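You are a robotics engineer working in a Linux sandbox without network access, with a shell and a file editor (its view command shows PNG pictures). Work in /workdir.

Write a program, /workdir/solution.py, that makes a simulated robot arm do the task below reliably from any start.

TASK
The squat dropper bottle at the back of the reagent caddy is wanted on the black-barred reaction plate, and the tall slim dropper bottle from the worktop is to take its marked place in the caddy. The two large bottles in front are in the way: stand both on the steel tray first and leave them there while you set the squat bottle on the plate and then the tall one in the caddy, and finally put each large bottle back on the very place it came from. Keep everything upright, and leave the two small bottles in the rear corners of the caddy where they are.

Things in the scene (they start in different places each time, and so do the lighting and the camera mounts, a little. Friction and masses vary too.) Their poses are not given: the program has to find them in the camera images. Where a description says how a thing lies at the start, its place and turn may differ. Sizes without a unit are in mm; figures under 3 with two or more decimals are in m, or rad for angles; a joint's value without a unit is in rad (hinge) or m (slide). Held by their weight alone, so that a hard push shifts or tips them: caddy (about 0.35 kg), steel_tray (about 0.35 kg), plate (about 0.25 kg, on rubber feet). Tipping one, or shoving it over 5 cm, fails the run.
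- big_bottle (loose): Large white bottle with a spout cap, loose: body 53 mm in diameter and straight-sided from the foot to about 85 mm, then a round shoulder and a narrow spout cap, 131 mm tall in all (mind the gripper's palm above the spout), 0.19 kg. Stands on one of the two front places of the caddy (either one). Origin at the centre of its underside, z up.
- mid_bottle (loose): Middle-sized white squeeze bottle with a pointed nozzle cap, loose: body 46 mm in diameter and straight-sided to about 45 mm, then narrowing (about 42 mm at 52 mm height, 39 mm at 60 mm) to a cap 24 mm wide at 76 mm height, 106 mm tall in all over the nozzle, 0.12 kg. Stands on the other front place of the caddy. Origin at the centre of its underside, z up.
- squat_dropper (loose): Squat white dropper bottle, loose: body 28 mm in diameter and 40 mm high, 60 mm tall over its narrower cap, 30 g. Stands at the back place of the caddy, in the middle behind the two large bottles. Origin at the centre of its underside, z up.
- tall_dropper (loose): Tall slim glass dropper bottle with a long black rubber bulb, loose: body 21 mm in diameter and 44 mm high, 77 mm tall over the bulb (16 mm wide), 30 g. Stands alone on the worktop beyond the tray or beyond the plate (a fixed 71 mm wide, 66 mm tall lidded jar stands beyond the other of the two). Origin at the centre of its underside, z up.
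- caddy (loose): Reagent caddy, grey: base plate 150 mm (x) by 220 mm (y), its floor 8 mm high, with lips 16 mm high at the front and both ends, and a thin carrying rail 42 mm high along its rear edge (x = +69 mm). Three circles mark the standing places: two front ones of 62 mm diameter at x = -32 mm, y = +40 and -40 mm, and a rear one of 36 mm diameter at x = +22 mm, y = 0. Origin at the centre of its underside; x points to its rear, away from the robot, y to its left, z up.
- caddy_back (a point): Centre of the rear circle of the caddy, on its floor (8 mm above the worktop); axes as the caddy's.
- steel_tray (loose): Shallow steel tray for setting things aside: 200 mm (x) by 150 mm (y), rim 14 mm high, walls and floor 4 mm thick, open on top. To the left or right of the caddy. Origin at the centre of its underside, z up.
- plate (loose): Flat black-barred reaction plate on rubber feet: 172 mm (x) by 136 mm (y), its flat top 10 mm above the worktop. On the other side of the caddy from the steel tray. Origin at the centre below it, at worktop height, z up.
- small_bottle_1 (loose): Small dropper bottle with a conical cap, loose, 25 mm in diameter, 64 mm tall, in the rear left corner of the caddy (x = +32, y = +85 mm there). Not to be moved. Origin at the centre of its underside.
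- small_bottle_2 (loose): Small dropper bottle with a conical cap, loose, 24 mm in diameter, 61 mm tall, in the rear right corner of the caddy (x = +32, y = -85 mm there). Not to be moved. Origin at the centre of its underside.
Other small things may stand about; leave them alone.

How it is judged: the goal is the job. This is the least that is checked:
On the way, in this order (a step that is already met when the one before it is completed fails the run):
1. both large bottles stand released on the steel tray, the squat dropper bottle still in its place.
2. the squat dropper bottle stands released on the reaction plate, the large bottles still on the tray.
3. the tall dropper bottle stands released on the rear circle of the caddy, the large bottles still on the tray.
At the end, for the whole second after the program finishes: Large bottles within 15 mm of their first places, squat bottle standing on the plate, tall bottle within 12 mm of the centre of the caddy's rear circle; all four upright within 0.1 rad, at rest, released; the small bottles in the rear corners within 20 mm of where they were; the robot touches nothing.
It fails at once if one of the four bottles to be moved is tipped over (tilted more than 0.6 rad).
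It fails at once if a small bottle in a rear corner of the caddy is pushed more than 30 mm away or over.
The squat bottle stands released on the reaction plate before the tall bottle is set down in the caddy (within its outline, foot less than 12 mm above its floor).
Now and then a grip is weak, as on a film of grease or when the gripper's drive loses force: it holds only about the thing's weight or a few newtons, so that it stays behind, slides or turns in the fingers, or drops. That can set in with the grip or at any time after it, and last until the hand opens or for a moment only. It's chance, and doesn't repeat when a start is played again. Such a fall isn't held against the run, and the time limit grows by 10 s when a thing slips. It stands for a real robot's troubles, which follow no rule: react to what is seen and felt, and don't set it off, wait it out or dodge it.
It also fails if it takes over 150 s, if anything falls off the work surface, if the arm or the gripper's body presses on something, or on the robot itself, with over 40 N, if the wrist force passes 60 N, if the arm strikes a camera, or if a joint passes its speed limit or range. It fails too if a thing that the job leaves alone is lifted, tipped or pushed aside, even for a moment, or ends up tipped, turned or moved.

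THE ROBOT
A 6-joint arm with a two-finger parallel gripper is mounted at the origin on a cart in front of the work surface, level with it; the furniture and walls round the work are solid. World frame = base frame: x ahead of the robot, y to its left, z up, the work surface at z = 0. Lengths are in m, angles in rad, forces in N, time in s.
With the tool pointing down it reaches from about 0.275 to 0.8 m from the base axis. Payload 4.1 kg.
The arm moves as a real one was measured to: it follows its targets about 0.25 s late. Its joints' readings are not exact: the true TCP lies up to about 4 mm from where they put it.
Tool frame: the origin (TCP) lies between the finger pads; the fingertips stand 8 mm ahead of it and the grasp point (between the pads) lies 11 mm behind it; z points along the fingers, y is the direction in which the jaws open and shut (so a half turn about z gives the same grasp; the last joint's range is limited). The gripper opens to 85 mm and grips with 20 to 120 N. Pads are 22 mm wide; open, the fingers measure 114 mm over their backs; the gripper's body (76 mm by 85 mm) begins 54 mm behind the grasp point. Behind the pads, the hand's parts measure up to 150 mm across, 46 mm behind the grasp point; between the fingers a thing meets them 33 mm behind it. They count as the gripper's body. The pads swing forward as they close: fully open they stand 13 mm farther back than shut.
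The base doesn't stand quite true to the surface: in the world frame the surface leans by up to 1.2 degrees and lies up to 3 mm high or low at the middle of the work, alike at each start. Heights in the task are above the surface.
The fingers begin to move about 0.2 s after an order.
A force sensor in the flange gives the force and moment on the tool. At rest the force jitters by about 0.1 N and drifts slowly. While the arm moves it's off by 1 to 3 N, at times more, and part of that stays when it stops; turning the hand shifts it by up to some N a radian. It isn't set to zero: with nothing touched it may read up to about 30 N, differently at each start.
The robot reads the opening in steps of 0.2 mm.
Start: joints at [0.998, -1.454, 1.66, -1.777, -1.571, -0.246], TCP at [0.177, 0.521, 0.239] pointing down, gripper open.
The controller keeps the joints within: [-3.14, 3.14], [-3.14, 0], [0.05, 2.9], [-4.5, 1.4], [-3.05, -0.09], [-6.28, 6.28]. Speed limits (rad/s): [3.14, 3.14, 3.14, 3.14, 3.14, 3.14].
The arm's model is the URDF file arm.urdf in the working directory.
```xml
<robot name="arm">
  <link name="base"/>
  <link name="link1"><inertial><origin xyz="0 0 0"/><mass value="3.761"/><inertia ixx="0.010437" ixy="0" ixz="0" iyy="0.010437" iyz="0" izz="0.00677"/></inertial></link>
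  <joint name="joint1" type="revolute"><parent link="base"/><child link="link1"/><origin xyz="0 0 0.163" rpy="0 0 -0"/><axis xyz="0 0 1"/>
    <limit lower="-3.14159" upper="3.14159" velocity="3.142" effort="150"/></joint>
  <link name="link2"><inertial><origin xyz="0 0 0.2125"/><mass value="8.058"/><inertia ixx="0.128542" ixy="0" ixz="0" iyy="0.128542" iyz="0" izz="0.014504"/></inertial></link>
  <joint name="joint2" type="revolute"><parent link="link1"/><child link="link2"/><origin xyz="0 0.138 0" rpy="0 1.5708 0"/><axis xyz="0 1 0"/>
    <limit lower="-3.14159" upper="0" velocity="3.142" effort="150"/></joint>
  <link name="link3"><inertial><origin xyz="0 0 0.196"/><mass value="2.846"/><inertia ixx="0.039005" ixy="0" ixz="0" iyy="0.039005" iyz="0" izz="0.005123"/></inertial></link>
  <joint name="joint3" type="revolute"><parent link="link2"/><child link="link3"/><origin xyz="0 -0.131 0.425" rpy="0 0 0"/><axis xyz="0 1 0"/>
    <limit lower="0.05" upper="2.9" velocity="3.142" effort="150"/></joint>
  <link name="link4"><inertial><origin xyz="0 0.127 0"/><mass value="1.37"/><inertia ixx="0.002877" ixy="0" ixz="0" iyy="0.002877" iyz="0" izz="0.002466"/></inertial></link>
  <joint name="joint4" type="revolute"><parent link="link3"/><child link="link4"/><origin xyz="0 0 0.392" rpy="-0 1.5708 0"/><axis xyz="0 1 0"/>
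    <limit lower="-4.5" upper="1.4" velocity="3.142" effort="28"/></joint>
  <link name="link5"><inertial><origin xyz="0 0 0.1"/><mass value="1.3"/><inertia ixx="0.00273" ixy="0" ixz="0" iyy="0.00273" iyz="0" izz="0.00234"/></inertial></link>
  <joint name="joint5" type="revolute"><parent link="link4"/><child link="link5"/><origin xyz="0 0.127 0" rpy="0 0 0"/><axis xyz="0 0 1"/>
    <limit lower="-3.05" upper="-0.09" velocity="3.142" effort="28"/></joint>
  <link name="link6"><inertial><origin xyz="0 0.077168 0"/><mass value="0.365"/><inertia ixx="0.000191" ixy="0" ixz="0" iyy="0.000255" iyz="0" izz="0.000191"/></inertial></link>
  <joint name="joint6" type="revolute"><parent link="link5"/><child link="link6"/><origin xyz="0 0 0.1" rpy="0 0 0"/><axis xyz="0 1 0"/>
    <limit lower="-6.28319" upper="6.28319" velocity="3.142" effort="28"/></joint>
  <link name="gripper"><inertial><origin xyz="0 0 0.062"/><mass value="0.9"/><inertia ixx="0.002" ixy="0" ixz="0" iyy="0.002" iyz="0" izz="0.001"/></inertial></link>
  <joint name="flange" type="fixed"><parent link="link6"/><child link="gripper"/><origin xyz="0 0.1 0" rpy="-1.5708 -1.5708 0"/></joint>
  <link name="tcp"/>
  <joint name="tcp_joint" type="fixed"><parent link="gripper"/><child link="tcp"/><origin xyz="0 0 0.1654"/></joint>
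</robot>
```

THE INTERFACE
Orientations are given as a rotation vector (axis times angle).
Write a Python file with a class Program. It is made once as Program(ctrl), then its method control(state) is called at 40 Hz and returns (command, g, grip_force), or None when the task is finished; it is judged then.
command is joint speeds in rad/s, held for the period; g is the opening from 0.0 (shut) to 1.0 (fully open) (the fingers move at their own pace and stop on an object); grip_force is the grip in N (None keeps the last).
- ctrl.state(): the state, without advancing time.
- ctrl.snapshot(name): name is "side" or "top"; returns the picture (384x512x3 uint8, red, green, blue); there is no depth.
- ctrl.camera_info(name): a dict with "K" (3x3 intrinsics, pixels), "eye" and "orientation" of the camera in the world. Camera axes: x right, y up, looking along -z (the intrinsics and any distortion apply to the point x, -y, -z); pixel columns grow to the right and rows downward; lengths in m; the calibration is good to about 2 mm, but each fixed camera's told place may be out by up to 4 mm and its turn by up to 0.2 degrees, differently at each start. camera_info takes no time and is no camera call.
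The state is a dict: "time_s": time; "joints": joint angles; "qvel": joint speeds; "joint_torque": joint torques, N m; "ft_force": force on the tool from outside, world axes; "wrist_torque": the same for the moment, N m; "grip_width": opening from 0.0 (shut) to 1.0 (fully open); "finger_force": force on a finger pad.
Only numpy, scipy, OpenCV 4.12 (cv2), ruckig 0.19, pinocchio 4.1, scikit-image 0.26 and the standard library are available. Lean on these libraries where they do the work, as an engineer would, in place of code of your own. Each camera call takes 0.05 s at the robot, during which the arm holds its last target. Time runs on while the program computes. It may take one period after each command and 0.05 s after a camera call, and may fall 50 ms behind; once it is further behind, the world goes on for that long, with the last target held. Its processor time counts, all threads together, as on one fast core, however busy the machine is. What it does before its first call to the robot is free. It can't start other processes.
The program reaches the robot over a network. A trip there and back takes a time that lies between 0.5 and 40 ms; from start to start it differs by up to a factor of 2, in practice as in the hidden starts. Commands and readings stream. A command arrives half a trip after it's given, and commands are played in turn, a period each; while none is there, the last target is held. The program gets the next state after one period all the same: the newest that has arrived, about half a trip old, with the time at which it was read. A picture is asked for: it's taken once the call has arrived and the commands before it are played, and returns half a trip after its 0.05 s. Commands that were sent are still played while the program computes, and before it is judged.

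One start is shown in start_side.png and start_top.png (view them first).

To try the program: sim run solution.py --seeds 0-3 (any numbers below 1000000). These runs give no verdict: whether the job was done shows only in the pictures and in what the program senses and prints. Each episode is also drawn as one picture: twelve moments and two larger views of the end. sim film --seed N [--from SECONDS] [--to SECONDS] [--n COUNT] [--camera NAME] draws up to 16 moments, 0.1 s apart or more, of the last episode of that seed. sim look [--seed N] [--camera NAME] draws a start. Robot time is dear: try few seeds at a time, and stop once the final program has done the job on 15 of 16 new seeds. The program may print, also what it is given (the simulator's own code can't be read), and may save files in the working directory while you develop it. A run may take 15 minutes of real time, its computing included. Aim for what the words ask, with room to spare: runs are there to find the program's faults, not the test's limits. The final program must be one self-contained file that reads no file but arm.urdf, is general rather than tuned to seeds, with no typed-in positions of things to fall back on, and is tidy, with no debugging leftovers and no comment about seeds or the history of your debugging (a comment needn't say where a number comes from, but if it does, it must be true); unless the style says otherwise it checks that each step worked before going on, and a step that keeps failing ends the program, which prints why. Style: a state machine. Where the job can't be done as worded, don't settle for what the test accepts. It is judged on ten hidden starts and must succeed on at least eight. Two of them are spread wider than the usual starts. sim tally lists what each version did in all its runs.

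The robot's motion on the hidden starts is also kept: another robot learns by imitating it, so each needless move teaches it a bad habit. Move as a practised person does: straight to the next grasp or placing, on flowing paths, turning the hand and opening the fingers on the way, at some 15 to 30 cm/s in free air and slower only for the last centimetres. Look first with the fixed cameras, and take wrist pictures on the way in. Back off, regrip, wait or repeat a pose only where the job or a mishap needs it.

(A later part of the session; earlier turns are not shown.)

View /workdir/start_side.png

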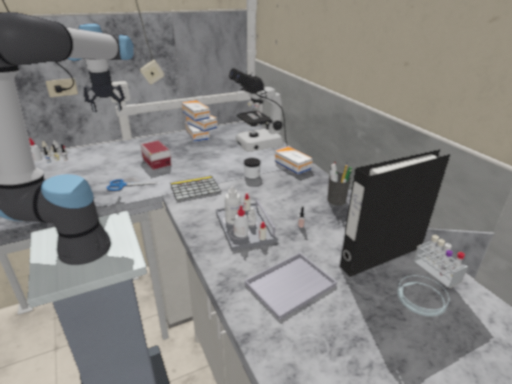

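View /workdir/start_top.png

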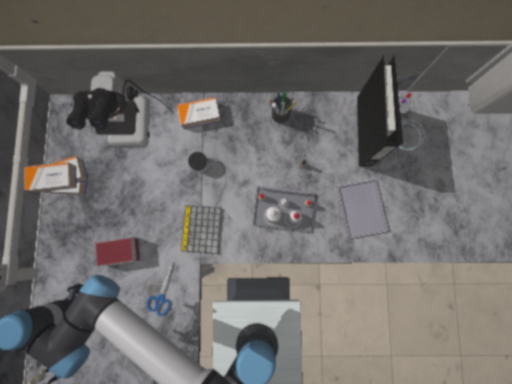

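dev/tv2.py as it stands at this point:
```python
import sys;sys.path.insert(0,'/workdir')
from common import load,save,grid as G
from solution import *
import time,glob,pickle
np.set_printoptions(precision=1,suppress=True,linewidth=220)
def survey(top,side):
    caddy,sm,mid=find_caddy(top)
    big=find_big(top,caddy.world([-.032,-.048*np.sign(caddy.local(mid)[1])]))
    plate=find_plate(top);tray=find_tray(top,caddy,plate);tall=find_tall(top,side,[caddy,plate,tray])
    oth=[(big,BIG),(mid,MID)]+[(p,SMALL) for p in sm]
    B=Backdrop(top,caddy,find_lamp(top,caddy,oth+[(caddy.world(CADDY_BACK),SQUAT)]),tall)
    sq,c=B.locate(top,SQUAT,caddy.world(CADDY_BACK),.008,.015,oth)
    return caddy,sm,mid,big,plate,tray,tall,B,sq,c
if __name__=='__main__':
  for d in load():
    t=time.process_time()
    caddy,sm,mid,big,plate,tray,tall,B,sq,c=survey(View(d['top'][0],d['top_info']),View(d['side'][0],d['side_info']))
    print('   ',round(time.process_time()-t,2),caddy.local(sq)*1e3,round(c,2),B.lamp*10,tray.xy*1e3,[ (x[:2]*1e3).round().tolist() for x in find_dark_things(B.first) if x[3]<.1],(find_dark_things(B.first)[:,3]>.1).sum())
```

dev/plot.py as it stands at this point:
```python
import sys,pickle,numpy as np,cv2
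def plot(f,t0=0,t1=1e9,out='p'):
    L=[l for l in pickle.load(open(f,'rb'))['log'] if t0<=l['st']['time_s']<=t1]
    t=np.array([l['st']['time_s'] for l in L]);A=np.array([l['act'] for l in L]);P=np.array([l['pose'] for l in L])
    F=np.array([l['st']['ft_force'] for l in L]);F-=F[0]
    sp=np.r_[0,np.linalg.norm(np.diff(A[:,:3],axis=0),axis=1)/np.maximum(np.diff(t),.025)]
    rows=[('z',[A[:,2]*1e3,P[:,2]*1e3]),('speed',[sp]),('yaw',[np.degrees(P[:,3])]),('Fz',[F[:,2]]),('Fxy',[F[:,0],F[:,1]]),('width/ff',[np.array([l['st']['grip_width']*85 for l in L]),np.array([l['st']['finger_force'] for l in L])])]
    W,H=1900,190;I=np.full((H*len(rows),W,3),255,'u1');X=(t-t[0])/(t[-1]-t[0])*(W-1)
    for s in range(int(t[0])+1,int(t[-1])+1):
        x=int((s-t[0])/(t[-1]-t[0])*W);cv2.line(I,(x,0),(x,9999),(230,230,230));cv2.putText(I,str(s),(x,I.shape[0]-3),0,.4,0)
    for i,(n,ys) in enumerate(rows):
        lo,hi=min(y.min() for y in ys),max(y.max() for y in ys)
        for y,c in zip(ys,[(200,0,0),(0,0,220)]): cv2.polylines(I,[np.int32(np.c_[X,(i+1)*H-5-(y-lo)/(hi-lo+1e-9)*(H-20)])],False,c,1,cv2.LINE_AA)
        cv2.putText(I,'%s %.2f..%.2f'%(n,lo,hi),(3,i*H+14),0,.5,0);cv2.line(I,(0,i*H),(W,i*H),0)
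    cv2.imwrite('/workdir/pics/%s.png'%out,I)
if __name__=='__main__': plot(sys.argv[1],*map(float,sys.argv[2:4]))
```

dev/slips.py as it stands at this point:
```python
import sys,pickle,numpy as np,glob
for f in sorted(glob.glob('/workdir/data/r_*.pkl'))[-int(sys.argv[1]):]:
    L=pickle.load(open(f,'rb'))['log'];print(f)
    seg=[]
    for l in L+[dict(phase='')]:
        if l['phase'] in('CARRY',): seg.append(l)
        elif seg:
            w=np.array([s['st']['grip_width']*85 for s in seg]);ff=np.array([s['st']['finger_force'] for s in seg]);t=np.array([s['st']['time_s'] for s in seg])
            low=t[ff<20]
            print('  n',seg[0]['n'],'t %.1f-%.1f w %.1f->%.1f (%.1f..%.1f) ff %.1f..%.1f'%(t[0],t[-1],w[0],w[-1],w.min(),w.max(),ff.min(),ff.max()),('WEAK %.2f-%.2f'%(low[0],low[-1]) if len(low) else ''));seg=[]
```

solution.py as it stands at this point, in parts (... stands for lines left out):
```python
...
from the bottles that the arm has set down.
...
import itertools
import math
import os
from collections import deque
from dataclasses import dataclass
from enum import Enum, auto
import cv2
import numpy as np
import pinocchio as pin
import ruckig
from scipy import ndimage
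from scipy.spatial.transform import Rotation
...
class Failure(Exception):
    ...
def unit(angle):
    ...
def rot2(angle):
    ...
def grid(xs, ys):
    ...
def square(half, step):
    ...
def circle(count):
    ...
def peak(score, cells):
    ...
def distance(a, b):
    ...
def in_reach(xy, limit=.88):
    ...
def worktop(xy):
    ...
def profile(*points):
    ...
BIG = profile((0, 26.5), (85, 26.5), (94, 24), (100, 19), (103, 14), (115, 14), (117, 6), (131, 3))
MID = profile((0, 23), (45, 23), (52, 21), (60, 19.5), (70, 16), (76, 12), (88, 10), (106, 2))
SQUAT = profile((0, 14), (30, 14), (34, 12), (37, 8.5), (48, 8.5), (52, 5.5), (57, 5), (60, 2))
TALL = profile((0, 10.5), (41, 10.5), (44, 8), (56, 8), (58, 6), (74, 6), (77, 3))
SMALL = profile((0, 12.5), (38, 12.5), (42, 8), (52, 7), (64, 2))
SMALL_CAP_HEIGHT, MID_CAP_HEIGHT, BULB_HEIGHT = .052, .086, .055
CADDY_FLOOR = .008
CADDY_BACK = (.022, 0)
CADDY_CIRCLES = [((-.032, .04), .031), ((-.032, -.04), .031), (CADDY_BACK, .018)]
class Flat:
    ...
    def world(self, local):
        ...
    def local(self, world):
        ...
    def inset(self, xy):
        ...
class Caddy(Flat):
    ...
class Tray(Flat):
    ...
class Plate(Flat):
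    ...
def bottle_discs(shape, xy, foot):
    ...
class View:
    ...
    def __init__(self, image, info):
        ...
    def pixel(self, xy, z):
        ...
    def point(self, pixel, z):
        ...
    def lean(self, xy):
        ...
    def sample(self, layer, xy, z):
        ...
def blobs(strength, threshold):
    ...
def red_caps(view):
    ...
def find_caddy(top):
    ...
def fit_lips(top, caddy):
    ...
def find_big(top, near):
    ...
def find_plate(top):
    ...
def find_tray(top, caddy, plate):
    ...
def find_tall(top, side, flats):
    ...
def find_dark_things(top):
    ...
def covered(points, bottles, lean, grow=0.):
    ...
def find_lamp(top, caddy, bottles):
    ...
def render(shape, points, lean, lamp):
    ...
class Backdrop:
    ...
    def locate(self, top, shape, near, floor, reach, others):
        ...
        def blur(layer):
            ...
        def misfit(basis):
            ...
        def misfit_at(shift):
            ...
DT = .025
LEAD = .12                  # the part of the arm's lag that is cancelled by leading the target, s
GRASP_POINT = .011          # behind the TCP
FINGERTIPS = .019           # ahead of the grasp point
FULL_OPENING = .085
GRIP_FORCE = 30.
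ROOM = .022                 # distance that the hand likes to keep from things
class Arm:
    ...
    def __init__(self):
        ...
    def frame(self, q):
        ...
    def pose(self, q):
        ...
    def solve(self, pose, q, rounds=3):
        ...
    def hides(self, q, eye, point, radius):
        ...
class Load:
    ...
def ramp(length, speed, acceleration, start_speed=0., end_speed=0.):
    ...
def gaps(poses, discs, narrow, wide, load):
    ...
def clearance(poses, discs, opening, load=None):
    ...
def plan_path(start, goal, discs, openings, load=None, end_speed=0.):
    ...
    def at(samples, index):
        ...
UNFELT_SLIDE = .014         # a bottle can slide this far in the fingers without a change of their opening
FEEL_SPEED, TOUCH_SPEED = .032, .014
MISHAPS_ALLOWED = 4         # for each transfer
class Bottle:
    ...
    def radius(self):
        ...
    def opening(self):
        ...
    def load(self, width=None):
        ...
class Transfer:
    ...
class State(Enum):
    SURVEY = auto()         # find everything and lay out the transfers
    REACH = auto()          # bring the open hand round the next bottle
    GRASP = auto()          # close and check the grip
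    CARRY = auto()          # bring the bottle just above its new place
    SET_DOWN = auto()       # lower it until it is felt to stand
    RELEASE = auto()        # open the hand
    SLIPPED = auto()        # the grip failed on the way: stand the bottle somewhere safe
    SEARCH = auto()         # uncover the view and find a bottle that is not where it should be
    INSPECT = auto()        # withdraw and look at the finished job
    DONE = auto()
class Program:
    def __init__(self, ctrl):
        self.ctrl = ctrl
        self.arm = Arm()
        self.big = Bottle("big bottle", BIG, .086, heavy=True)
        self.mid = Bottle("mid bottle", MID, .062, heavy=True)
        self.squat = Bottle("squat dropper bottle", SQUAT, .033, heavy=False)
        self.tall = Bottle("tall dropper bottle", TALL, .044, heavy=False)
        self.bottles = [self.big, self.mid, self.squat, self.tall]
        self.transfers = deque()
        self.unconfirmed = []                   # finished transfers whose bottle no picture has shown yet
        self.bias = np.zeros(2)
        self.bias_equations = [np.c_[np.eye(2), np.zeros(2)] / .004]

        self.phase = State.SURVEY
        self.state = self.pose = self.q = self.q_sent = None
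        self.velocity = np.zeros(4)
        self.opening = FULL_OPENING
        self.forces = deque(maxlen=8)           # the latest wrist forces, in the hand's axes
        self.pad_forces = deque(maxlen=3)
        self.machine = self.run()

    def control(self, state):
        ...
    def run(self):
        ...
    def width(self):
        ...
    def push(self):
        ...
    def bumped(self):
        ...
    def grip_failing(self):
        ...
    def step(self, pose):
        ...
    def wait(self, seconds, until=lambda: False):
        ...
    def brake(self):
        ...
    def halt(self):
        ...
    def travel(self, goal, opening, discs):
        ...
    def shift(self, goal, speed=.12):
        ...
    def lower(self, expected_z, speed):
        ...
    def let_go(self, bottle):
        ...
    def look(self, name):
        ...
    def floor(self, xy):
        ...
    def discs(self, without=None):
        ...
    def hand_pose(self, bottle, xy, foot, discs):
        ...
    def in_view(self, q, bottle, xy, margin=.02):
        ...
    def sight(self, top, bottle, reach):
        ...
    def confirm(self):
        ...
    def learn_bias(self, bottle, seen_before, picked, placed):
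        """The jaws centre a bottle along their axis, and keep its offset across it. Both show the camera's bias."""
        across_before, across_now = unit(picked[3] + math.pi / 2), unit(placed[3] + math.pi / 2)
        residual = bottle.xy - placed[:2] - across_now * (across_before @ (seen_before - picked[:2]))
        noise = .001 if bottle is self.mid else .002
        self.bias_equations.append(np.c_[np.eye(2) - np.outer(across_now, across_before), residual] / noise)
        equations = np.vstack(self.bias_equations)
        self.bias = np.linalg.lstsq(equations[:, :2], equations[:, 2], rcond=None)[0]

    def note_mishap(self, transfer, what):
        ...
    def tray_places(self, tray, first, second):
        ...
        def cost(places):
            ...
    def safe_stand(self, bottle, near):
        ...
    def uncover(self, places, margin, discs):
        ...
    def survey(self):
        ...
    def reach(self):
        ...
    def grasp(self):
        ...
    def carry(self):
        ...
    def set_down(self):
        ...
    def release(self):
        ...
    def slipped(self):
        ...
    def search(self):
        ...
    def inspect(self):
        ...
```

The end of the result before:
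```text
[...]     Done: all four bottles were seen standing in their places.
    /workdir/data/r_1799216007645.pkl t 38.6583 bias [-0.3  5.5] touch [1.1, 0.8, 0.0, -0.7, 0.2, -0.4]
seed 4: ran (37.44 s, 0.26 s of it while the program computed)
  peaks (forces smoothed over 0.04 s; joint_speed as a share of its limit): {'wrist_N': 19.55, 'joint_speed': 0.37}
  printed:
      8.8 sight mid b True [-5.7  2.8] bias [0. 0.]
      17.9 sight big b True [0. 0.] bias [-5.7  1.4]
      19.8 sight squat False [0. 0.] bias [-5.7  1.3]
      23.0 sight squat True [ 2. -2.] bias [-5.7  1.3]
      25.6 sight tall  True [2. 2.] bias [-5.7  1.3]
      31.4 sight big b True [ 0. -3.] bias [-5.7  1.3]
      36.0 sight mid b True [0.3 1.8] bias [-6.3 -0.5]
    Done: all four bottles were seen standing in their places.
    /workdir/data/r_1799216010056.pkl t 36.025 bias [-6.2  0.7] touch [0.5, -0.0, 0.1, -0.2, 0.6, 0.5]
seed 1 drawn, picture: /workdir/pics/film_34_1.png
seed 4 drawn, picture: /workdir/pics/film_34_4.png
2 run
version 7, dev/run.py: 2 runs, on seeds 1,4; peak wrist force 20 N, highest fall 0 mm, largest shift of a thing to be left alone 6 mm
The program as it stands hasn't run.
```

```bash
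cd /workdir/dev; cat > ev.py <<'E'
from tv2 import *
arm=Arm()
for f in sorted(glob.glob('/workdir/data/r_*.pkl'))[-int(sys.argv[1]):]:
    R=pickle.load(open(f,'rb'));P=R['pics'];V=lambda p:View(p['img'],p['info'])
    caddy,sm,mid,big,plate,tray,tall,B,sq,c=survey(V(P[0]),V(P[1]))
    p=[p for p in P if p['name']=='top'][-1];v=V(p);vis=lambda x:not arm.hides(p['q'],v.eye,np.array([*x,.06]),.035)
    o=[f[-10:],p['phase']]
    try:
      if vis(big): o+=['big',(find_big(v,big)-big)*1e3]
    except Failure: o+=['big?']
    if vis(mid): o+=['mid',min((v.point(k,.094)-mid for k in red_caps(v)),key=np.linalg.norm)*1e3]
    o+=['small',[round(float(min(distance(v.point(k,.06),x) for k in red_caps(v)))*1e3,1) for x in sm if vis(x)]]
    L=R['log'];o+=['yaws',[int(np.degrees(b['pose'][3])) for a,b in zip(L,L[1:]) if a['phase']!=b['phase'] and b['phase'] in('GRASP','RELEASE')]]
    print(*o)
E
python3 ev.py 10; python3 plot.py ../data/r_1799216007645.pkl
```

View /workdir/pics/p.png

```text
057741.pkl WITHDRAW big [ 1.5 -1. ] mid [2.3 1.5] small [0.1, 0.0] yaws [-68, -68, -98, -98, -123, -123, -123, -133, -118, -118, -118, -178]
058903.pkl WITHDRAW big [-1.5  1.5] mid [0.9 5. ] small [0.1, 0.1] yaws [11, 11, 86, 86, 71, 71, 71, 71, 76, 86, 86, 6]
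163839.pkl WITHDRAW big [ 1.  -1.5] mid [ 0.6 -1.3] small [0.1, 0.1] yaws [-53, -53, -98, -98, -103, -103, -88, -88, -88, -88, -88, -88]
168345.pkl WITHDRAW big [-3.  -1.5] mid [-5.   2.2] small [0.1, 0.0] yaws [-13, -13, -13, -23, -73, -73, -73, -73, -73, -93, -93, -13]
173924.pkl WITHDRAW big [1.  1.5] mid [2.5 2.1] small [0.1, 0.0] yaws [-13, -13, -8, -23, -68, -68, -68, -73, -73, -93, -93, -13]
175527.pkl WITHDRAW big [-1.  2.] mid [-2.7  1.2] small [0.0, 0.0] yaws [-3, -3, -3, 1, -68, -68, -68, -68, -68, -73, -73, -3]
229474.pkl WITHDRAW big [3. 0.] mid [-0.2 -0.4] small [0.1, 0.1] yaws [-13, -13, -68, -93, -113, -113, -113, -113, -113, -98, -98, -98]
235838.pkl WITHDRAW big [2.5 1.5] mid [0.8 0.5] small [0.0, 0.1] yaws [-8, -8, -3, -3, 46, 46, 46, 51, 66, 66, 66, -8]
007645.pkl INSPECT big [-2. -4.] small [0.0] yaws [6, 6, 86, 86, 71, 71, 76, 76, 76, 86, 86, 6]
010056.pkl INSPECT big [ 0.5 -3. ] mid [0.3 1.8] small [0.1, 0.0] yaws [-13, -13, -13, -48, -73, -73, -73, -73, -73, -93, -93, -13]
```

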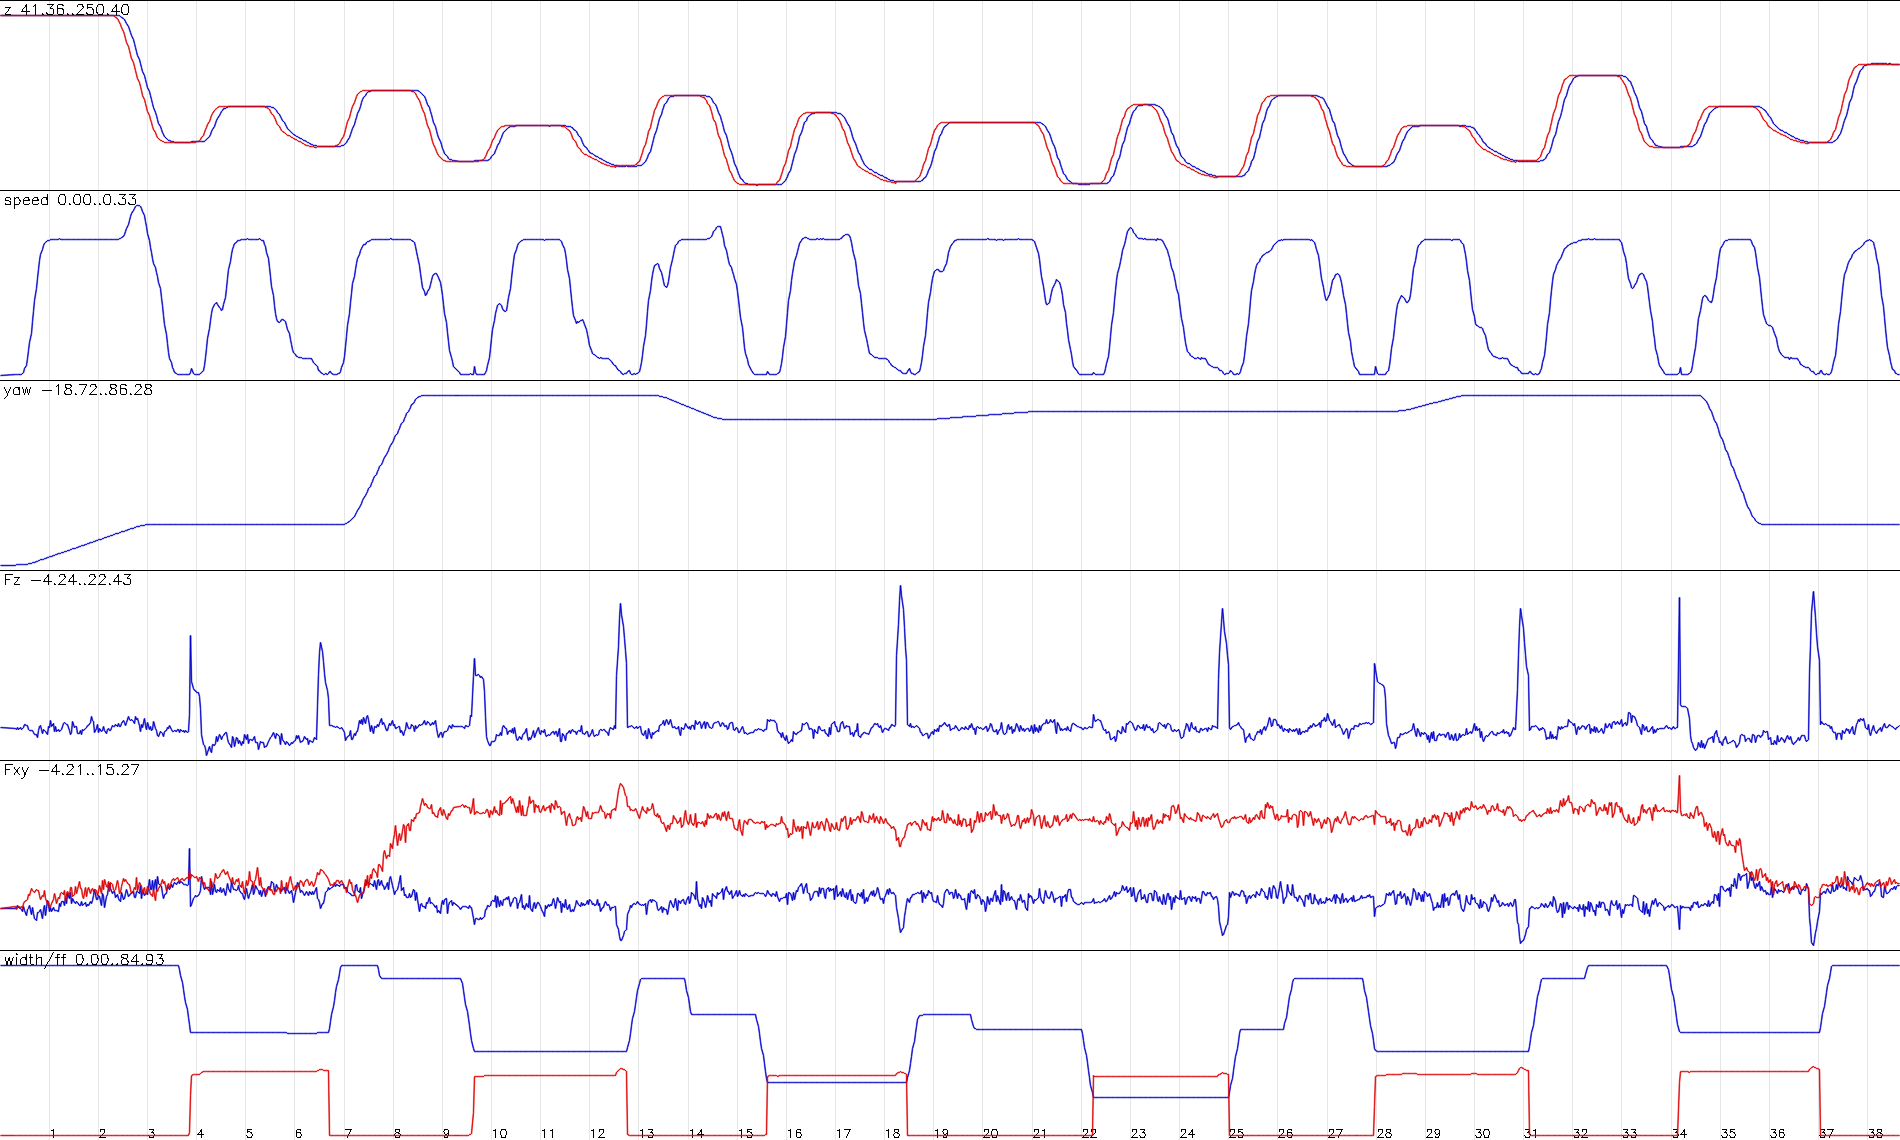

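```bash
cd /workdir; sed -i 's/noise = .001 if bottle is self.mid else .002/noise = .002 if bottle is self.mid else .003/; s/np.zeros(2)\] \/ .004\]/np.zeros(2)] \/ .0035]/' solution.py; cat solution.py dev/logger.py > dev/run.py; sim run dev/run.py --seeds 8-15 | grep -v drawn; sim tally | tail -2; cd dev; python3 ev.py 8; python3 slips.py 8 | grep -E "pkl|WEAK"
```

```text
seed 8: ran (40.69 s, 0.28 s of it while the program computed)
  peaks (forces smoothed over 0.04 s; joint_speed as a share of its limit): {'wrist_N': 15.92, 'joint_speed': 0.59}
  printed:
      9.4 sight big b True [ 0. -3.] bias [0. 0.]
      15.8 sight mid b True [-0.2 -1. ] bias [-0.1 -0. ]
      22.5 sight squat True [-1.  1.] bias [ 0.  -0.6]
      28.1 sight tall  True [1. 1.] bias [ 0.  -0.6]
      34.4 sight mid b True [0.6 2.7] bias [ 0.  -0.6]
      39.3 sight big b True [-4.5  1.5] bias [-0.2  0.3]
    Done: all four bottles were seen standing in their places.
    /workdir/data/r_1799216126738.pkl t 39.275 bias [-1.8 -0.2] touch [0.2, -0.4, 0.5, 0.1, 1.2, 0.6]
seed 9: ran (68.22 s, 0.21 s of it while the program computed)
  peaks (forces smoothed over 0.04 s; joint_speed as a share of its limit): {'wrist_N': 18.29, 'joint_speed': 0.48}
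  printed:
      10.1 sight big b True [6. 0.] bias [0. 0.]
      17.0 sight mid b True [-2.6 -1.5] bias [3.4 0.7]
    18.0 s: the squat dropper bottle is slipping
      30.0 sight squat True [ 1. -1.] bias [2. 1.]
      33.1 sight tall  True [1. 0.] bias [2. 1.]
      40.3 sight mid b True [1.5 2.4] bias [2. 1.]
      45.5 sight big b True [15.  -1.5] bias [2.2 1.7]
    45.5 s: the big bottle stands off its place
      50.9 sight big b True [12.  3.] bias [2.2 1.7]
    50.9 s: the big bottle stands off its place
      56.2 sight big b True [12.  0.] bias [2.2 1.7]
    56.2 s: the big bottle stands off its place
      61.4 sight big b True [12.  3.] bias [2.2 1.7]
    61.4 s: the big bottle stands off its place
      66.7 sight big b True [12.  0.] bias [2.2 1.7]
    66.7 s: the big bottle stands off its place
    Stopped in state INSPECT: moving the big bottle keeps failing; last of all, the big bottle stands off its place
    /workdir/data/r_1799216182168.pkl t 66.9167 bias [2.2 1.7] touch [-0.2, 0.1, -6.0, 0.3, -0.4, 0.6, 0.7, 0.3, 0.3, 0.3, 0.3]
seed 10: ran (38.78 s, 0.97 s of it while the program computed)
  peaks (forces smoothed over 0.04 s; joint_speed as a share of its limit): {'wrist_N': 17.13, 'joint_speed': 0.61}
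  printed:
      9.6 sight mid b True [-0.   1.5] bias [0. 0.]
      18.2 sight big b True [1.5 3. ] bias [-0.2  0. ]
      22.7 sight squat True [0. 0.] bias [0.3 1.9]
      25.1 sight tall  True [2. 0.] bias [0.3 1.9]
      31.0 sight big b True [1.5 0. ] bias [0.3 1.9]
      35.5 sight mid b False [0. 0.] bias [0.4 2.2]
    35.5 s: the mid bottle is not seen in its place
      36.5 sight mid b False [0. 0.] bias [0.4 2.2]
      36.5 sight mid b False [0. 0.] bias [0.4 2.2]
      36.5 sight mid b False [0. 0.] bias [0.4 2.2]
    Stopped in state SEARCH: the mid bottle is not seen standing; it has probably fallen over
    /workdir/data/r_1799216119191.pkl t 37.475 bias [0.4 2.2] touch [0.2, 0.5, -0.1, 0.5, -0.1, 0.6]
seed 11: ran (44.89 s, 0.26 s of it while the program computed)
  peaks (forces smoothed over 0.04 s; joint_speed as a share of its limit): {'wrist_N': 19.05, 'joint_speed': 0.47}
  printed:
      10.1 sight big b True [-9. -3.] bias [0. 0.]
      17.2 sight mid b True [-1.8 -3.5] bias [-4.8  0.7]
      24.4 sight squat True [1. 0.] bias [-6.6 -0.7]
      31.2 sight tall  True [ 4. -1.] bias [-6.6 -0.7]
      38.2 sight mid b True [1.9 1.2] bias [-6.6 -0.7]
      43.5 sight big b True [4.5 6. ] bias [-6.4 -0.3]
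    Done: all four bottles were seen standing in their places.
    /workdir/data/r_1799216128299.pkl t 43.4833 bias [-6.4  0.4] touch [0.3, 0.3, 1.1, -0.5, 0.9, 0.5]
seed 12: ran (47.0 s, 0.29 s of it while the program computed)
  peaks (forces smoothed over 0.04 s; joint_speed as a share of its limit): {'wrist_N': 19.5, 'joint_speed': 0.55}
  printed:
      8.9 sight mid b True [-1.9  1.6] bias [0. 0.]
      17.9 sight big b True [ 12.  -10.5] bias [-1.6  0.2]
      21.5 sight squat True [5. 3.] bias [1.3 4.2]
      27.3 sight tall  True [ 1. -2.] bias [1.3 4.2]
      33.1 sight big b True [-10.5   7.5] bias [1.3 4.2]
    33.1 s: the big bottle stands off its place
      40.9 sight big b True [ 1.5 -1.5] bias [1.3 4.2]
      45.6 sight mid b True [-2.3 -3.9] bias [1.3 4.1]
    Done: all four bottles were seen standing in their places.
    /workdir/data/r_1799216176747.pkl t 45.5667 bias [-0.1  3.4] touch [0.2, -0.4, 0.1, -0.4, 1.3, 0.3, 0.5]
seed 13: ran (55.89 s, 0.38 s of it while the program computed)
  peaks (forces smoothed over 0.04 s; joint_speed as a share of its limit): {'wrist_N': 16.48, 'joint_speed': 0.52}
  printed:
      17.4 sight mid b True [0.7 0.5] bias [0. 0.]
      17.4 sight big b True [1.5 6. ] bias [ 0.5 -0.1]
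      19.4 sight squat True [-6.  1.] bias [0.6 3.1]
      24.8 sight tall  True [4. 1.] bias [0.6 3.1]
      30.4 sight big b True [13.5  6. ] bias [0.6 3.1]
    30.4 s: the big bottle stands off its place
      37.5 sight big b False [0. 0.] bias [0.6 3.1]
      42.8 sight big b True [ 10.5 -12. ] bias [0.6 3.1]
    42.8 s: the big bottle stands off its place
      42.8 sight mid b False [0. 0.] bias [0.6 3.1]
    45.3 s: the fingers closed to 1 mm, which is not the big bottle
      47.4 sight big b True [0. 0.] bias [0.6 3.1]
      47.4 sight big b True [0. 0.] bias [0.6 3.1]
    49.8 s: the fingers closed to 1 mm, which is not the big bottle
      51.9 sight big b True [0. 0.] bias [0.6 3.1]
      51.9 sight big b True [0. 0.] bias [0.6 3.1]
    54.4 s: the fingers closed to 1 mm, which is not the big bottle
    Stopped in state GRASP: moving the big bottle keeps failing; last of all, the fingers closed to 1 mm, which is not the big bottle
    /workdir/data/r_1799216202225.pkl t 54.5417 bias [0.6 3.1] touch [0.2, 0.6, -0.2, 0.1, -0.1, 7.9, 0.4]
seed 14: ran (37.89 s, 0.27 s of it while the program computed)
  peaks (forces smoothed over 0.04 s; joint_speed as a share of its limit): {'wrist_N': 18.76, 'joint_speed': 0.62}
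  printed:
      8.9 sight mid b True [-2.6 -2.2] bias [0. 0.]
      14.8 sight big b True [-4.5 -3. ] bias [-2.2 -0.6]
      23.1 sight squat True [-1.  2.] bias [-3.5  1. ]
      25.8 sight tall  True [-4.  4.] bias [-3.5  1. ]
      31.8 sight big b True [1.5 6. ] bias [-3.5  1. ]
      36.5 sight mid b True [-0.1  3.6] bias [-3.7  2.8]
    Done: all four bottles were seen standing in their places.
    /workdir/data/r_1799216174734.pkl t 36.4667 bias [-4.3  4.2] touch [0.3, -0.5, 0.2, -0.3, 1.1, 0.6]
seed 15: ran (36.08 s, 0.28 s of it while the program computed)
  peaks (forces smoothed over 0.04 s; joint_speed as a share of its limit): {'wrist_N': 21.58, 'joint_speed': 0.65}
  printed:
      8.2 sight big b True [-1.5  0. ] bias [0. 0.]
      13.8 sight mid b True [-4.6  0.3] bias [-0.8  0.1]
      21.7 sight squat True [1. 6.] bias [-2.2  2. ]
      24.2 sight tall  True [1. 2.] bias [-2.2  2. ]
      30.1 sight mid b True [1.7 1.2] bias [-2.2  2. ]
      34.7 sight big b True [0. 0.] bias [-2.   2.5]
    Done: all four bottles were seen standing in their places.
    /workdir/data/r_1799216230479.pkl t 34.6583 bias [-1.9  2.5] touch [1.0, 0.6, 0.4, -0.0, 0.3, -0.3]
8 run
version 8, dev/run.py: 8 runs, on seeds 8-15; peak wrist force 22 N, highest fall 14 mm, largest shift of a thing to be left alone 156 mm
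The program as it stands hasn't run.
119191.pkl SEARCH big [1.5 0.5] mid [-1.6 -0.7] small [0.1, 0.2] yaws [-8, -8, 61, 61, 51, 51, 51, 51, 51, 61, 61, -13]
126738.pkl INSPECT big [-5.   1.5] small [0.0, 0.0] yaws [6, 6, -68, -68, -53, -53, -23, -53, -68, -68, -68, 11]
128299.pkl INSPECT big [3.  5.5] small [0.1] yaws [-8, -8, -13, -88, -83, -83, -83, -83, -83, -88, -88, -8]
174734.pkl INSPECT big [1.  6.5] mid [0.1 3.6] small [0.0, 0.2] yaws [16, 16, 6, -28, -53, -53, -53, -53, -53, -63, -63, 16]
176747.pkl INSPECT mid [-2.2 -3.9] small [0.1] yaws [-8, -8, 1, 26, 51, 51, 51, 51, 51, 51, 51, 51, 51, 51, -8]
182168.pkl INSPECT big [-2.5 -1.5] small [0.1] yaws [11, 11, 11, -53, -53, -53, -53, -8, -53, -58, -73, -73, 11, 11, 11, 6, 11, 11, 11, 6, 11]
202225.pkl SEARCH big [ -8. -20.] mid [ -2.3 -10.2] small [1.0, 2.3] yaws [-8, -8, -73, -73, -73, -73, -73, -73, -73, -78, -78, -93, -93, -93, -13, 6, 6, 6]
230479.pkl INSPECT big [0.  0.5] mid [1.7 1.3] small [0.0, 0.2] yaws [-3, -3, -13, -68, -83, -83, -83, -83, -83, -83, -83, -3]
/workdir/data/r_1799216119191.pkl
/workdir/data/r_1799216126738.pkl
/workdir/data/r_1799216128299.pkl
/workdir/data/r_1799216174734.pkl
/workdir/data/r_1799216176747.pkl
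/workdir/data/r_1799216182168.pkl
  n 4 t 17.4-18.0 w 26.0->19.7 (19.4..27.1) ff 0.0..29.5 WEAK 17.61-17.96
/workdir/data/r_1799216202225.pkl
/workdir/data/r_1799216230479.pkl
```

```bash
cd /workdir/dev; cat > show.py <<'E'
from tv2 import *
ims=[]
for f,t,n in(('182168',10.1,'big'),('182168',45.5,'big'),('119191',35.5,'mid'),('128299',10.1,'big'),('176747',17.9,'big'),('176747',33.1,'big'),('202225',17.4,'big'),('202225',30.4,'big'),('202225',37.5,'big'),('202225',42.8,'big'),('174734',31.8,'big'),('010056',19.8,'squ')):
    P=pickle.load(open(glob.glob('../data/r_*%s.pkl'%f)[0],'rb'))['pics']
    p=min(P,key=lambda p:abs(p['t']-t));v=View(p['img'],p['info']);xy=[x for k,(x,_) in p['bottles'].items() if k.startswith(n)][0]
    u,w=np.int32(v.pixel(xy,.06));Z=8;I=cv2.resize(p['img'][w-26:w+26,u-26:u+26],None,fx=Z,fy=Z,interpolation=cv2.INTER_CUBIC)
    for z in(.006,.092):cv2.circle(I,tuple(np.int32((v.pixel(xy,z)-[u-26,w-26]+.5)*Z).tolist()),2,(0,255,0),-1)
    ims.append(I)
save('o',G(ims,4))
E
python3 show.py
```

View /workdir/pics/o.png

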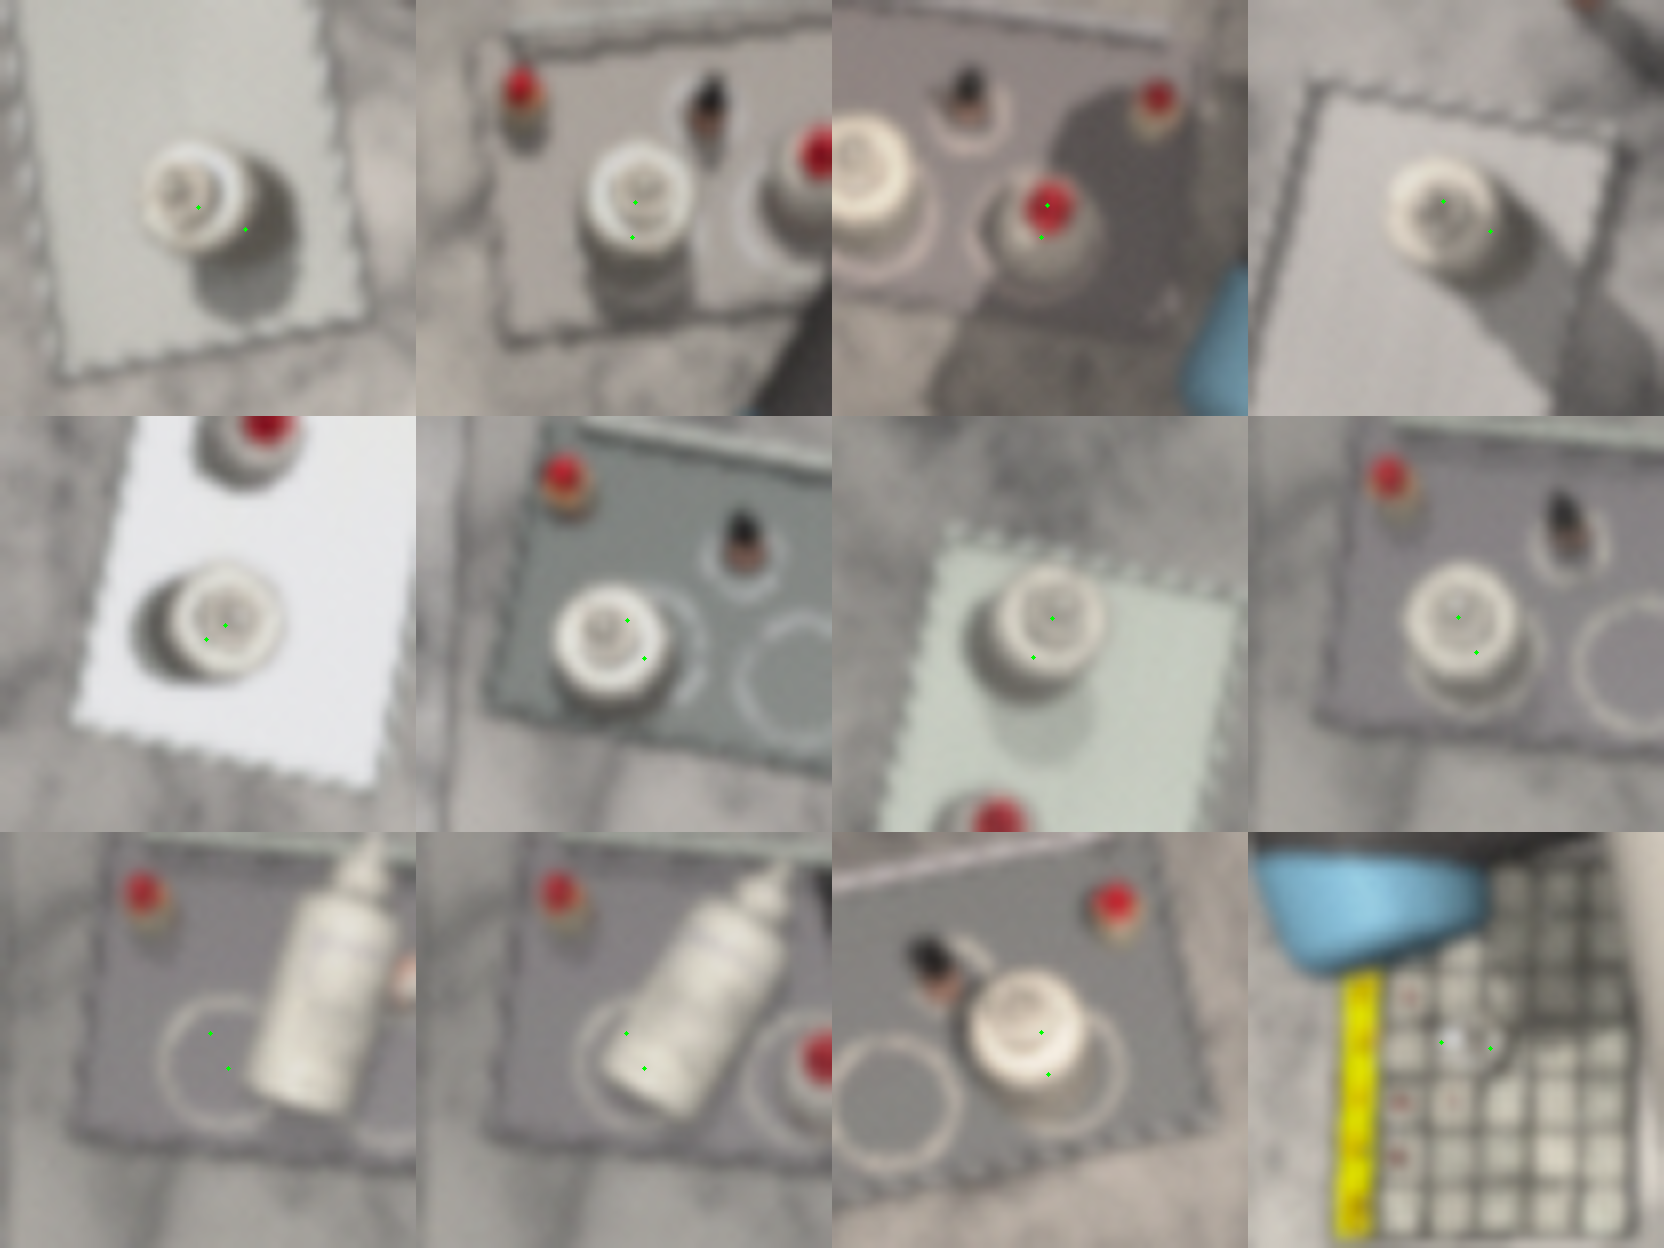

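```bash
cd /workdir/dev; cat > ver2.py <<'E'
from tv2 import *
arm=Arm()
def ring(top,near,floor,reach):
    for half, step in ((reach, .002), (.002, .0005)):
        cells = near + square(half, step)
        c=cells[..., None, :]
        inner, outer = (top.sample(top.grey, c + r * circle(32), floor + .088) for r in (.0225, .0295))
        sh=top.sample(top.grey,c+.020*circle(32),floor+.095)
        cap=top.sample(top.grey,c+.010*circle(32),floor+.113)
        score = np.tanh(np.abs(inner - outer) / .25).mean(-1)*.5+np.tanh((inner - outer) / .25).mean(-1)*.5+np.tanh((sh-cap)/.2).mean(-1)
        near = peak(score, cells)
    return near,score.max()
for f in sorted(glob.glob('/workdir/data/r_*.pkl')):
    R=pickle.load(open(f,'rb'));P=R['pics'];V=lambda p:View(p['img'],p['info'])
    top=V(P[0]);caddy,sm,mid,big,plate,tray,tall,B,sq,c=survey(top,V(P[1]))
    x,s=ring(top,big+.005,.008,.02);o=['%s%.2f |'%(((x-big)*1e3).round(),s)];neg=0
    L=R['log'];rel=[(b['st']['time_s'],b['pose']) for a,b in zip(L,L[1:]) if a['phase']!=b['phase'] and b['phase']=='RELEASE' and b['st']['grip_width']*85>47]
    for p in [p for p in P[2:] if p['name']=='top']:
        v=V(p);r=[q for t,q in rel if t<p['t']]
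        for e in (tray.xy+[.03,0],plate.xy,caddy.world([-.032,.04]),caddy.world([-.032,-.04]),tall,caddy.xy-[.12,0]):
            if distance(e,p['bottles']['big bottle'][0])>.06 and not arm.hides(p['q'],v.eye,np.array([*e,.06]),.06): neg=max(neg,ring(v,e,.005,.018)[1])
        if not r or distance(r[-1],p['bottles']['big bottle'][0])>.03: continue
        xy=r[-1][:2]
        if not arm.hides(p['q'],v.eye,np.array([*xy,.07]),.046):
            x,s=ring(v,xy,p['bottles']['big bottle'][1],.02);o.append('%s%.2f'%(((x-xy)*1e3).round(),s))
    print(f[-10:],' '.join(o),'NEG %.2f'%neg)
E
python3 ver2.py
```

```text
057741.pkl [-3. -1.]1.28 | [-2. -1.]1.11 [-1. -1.]1.07 [-0. -2.]1.26 [ 0. -2.]1.25 NEG 1.01
058903.pkl [-1. -0.]1.40 | [1. 1.]1.08 [1. 1.]1.12 [1. 2.]1.11 [1. 2.]1.11 [1. 2.]1.12 [-2.  1.]1.37 NEG 0.86
163839.pkl [-1.  0.]1.27 | [ 2. -1.]1.00 [2. 0.]1.07 [2. 0.]1.07 [2. 0.]1.05 [ 2. -1.]1.06 [2. 0.]1.02 NEG 1.00
168345.pkl [-1.  0.]1.30 | [-4.  1.]1.01 [-4.  2.]1.02 [-4. -3.]1.30 [-4. -2.]1.24 NEG 1.00
173924.pkl [-1. -2.]1.01 | [ 0. -1.]0.95 [ 1. -2.]0.89 [ 0. -1.]1.10 [ 0. -1.]1.06 NEG 0.87
175527.pkl [-1.  0.]1.24 | [-2. -4.]0.80 [-3. -2.]0.72 [-2. -4.]0.83 [-3.  3.]1.27 [-2.  2.]1.24 NEG 1.04
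229474.pkl [-1. -1.]1.14 | [-0.  0.]0.84 [-1.  0.]0.86 [-0.  0.]0.86 [-1.  0.]0.83 [-0.  1.]0.84 [-0.  0.]0.84 [ 3. -1.]1.16 NEG 0.93
235838.pkl [-1.  0.]1.36 | [2. 2.]1.06 [2. 2.]1.08 [2. 2.]1.07 [1. 3.]1.07 [2. 1.]1.45 [2. 1.]1.48 NEG 1.05
007645.pkl [-1. -0.]1.40 | [1. 2.]1.09 [0. 2.]1.22 [-2.  2.]1.42 NEG 0.86
010056.pkl [-1.  0.]1.30 | [-4.  2.]0.91 [-4.  1.]0.96 [-6. -1.]1.28 [-6. -2.]1.30 NEG 1.00
119191.pkl [-1.  0.]1.32 | [2. 4.]1.06 [1. 2.]1.24 [0. 1.]1.24 [1. 2.]1.23 NEG 1.00
126738.pkl [-1.  0.]1.13 | [-2. -1.]0.79 [-2. -1.]0.77 [-5.  1.]1.22 NEG 1.08
128299.pkl [-2. -1.]1.26 | [-6. -1.]0.71 [-6. -1.]0.71 [-6.  4.]1.22 NEG 0.96
174734.pkl [-1. -0.]1.30 | [-7. -1.]1.09 [-7. -2.]1.06 [-3.  7.]1.22 [-3.  7.]1.23 NEG 0.97
176747.pkl [-2. -1.]1.40 | [ 2. -1.]0.82 [-10.  10.]1.41 [0. 2.]1.33 NEG 1.00
182168.pkl [-2.  0.]1.13 | [ 4. -1.]0.94 [ 4. -1.]0.94 [ 4. -1.]0.95 [ 4. -1.]1.13 [0. 3.]1.21 [-2.  1.]1.12 [-2.  3.]1.13 [-1.  1.]1.14 NEG 1.06
202225.pkl [-2. -1.]1.26 | [-2.  1.]0.99 [-2.  2.]0.99 [-2.  1.]1.25 [-8. -2.]0.63 [19. -9.]0.41 [22. -6.]0.43 [22. -6.]0.44 NEG 0.94
230479.pkl [ 0. -1.]1.21 | [-4. -2.]0.79 [-3. -2.]0.83 [-4. -3.]0.81 [-2.  2.]1.15 NEG 0.99
```

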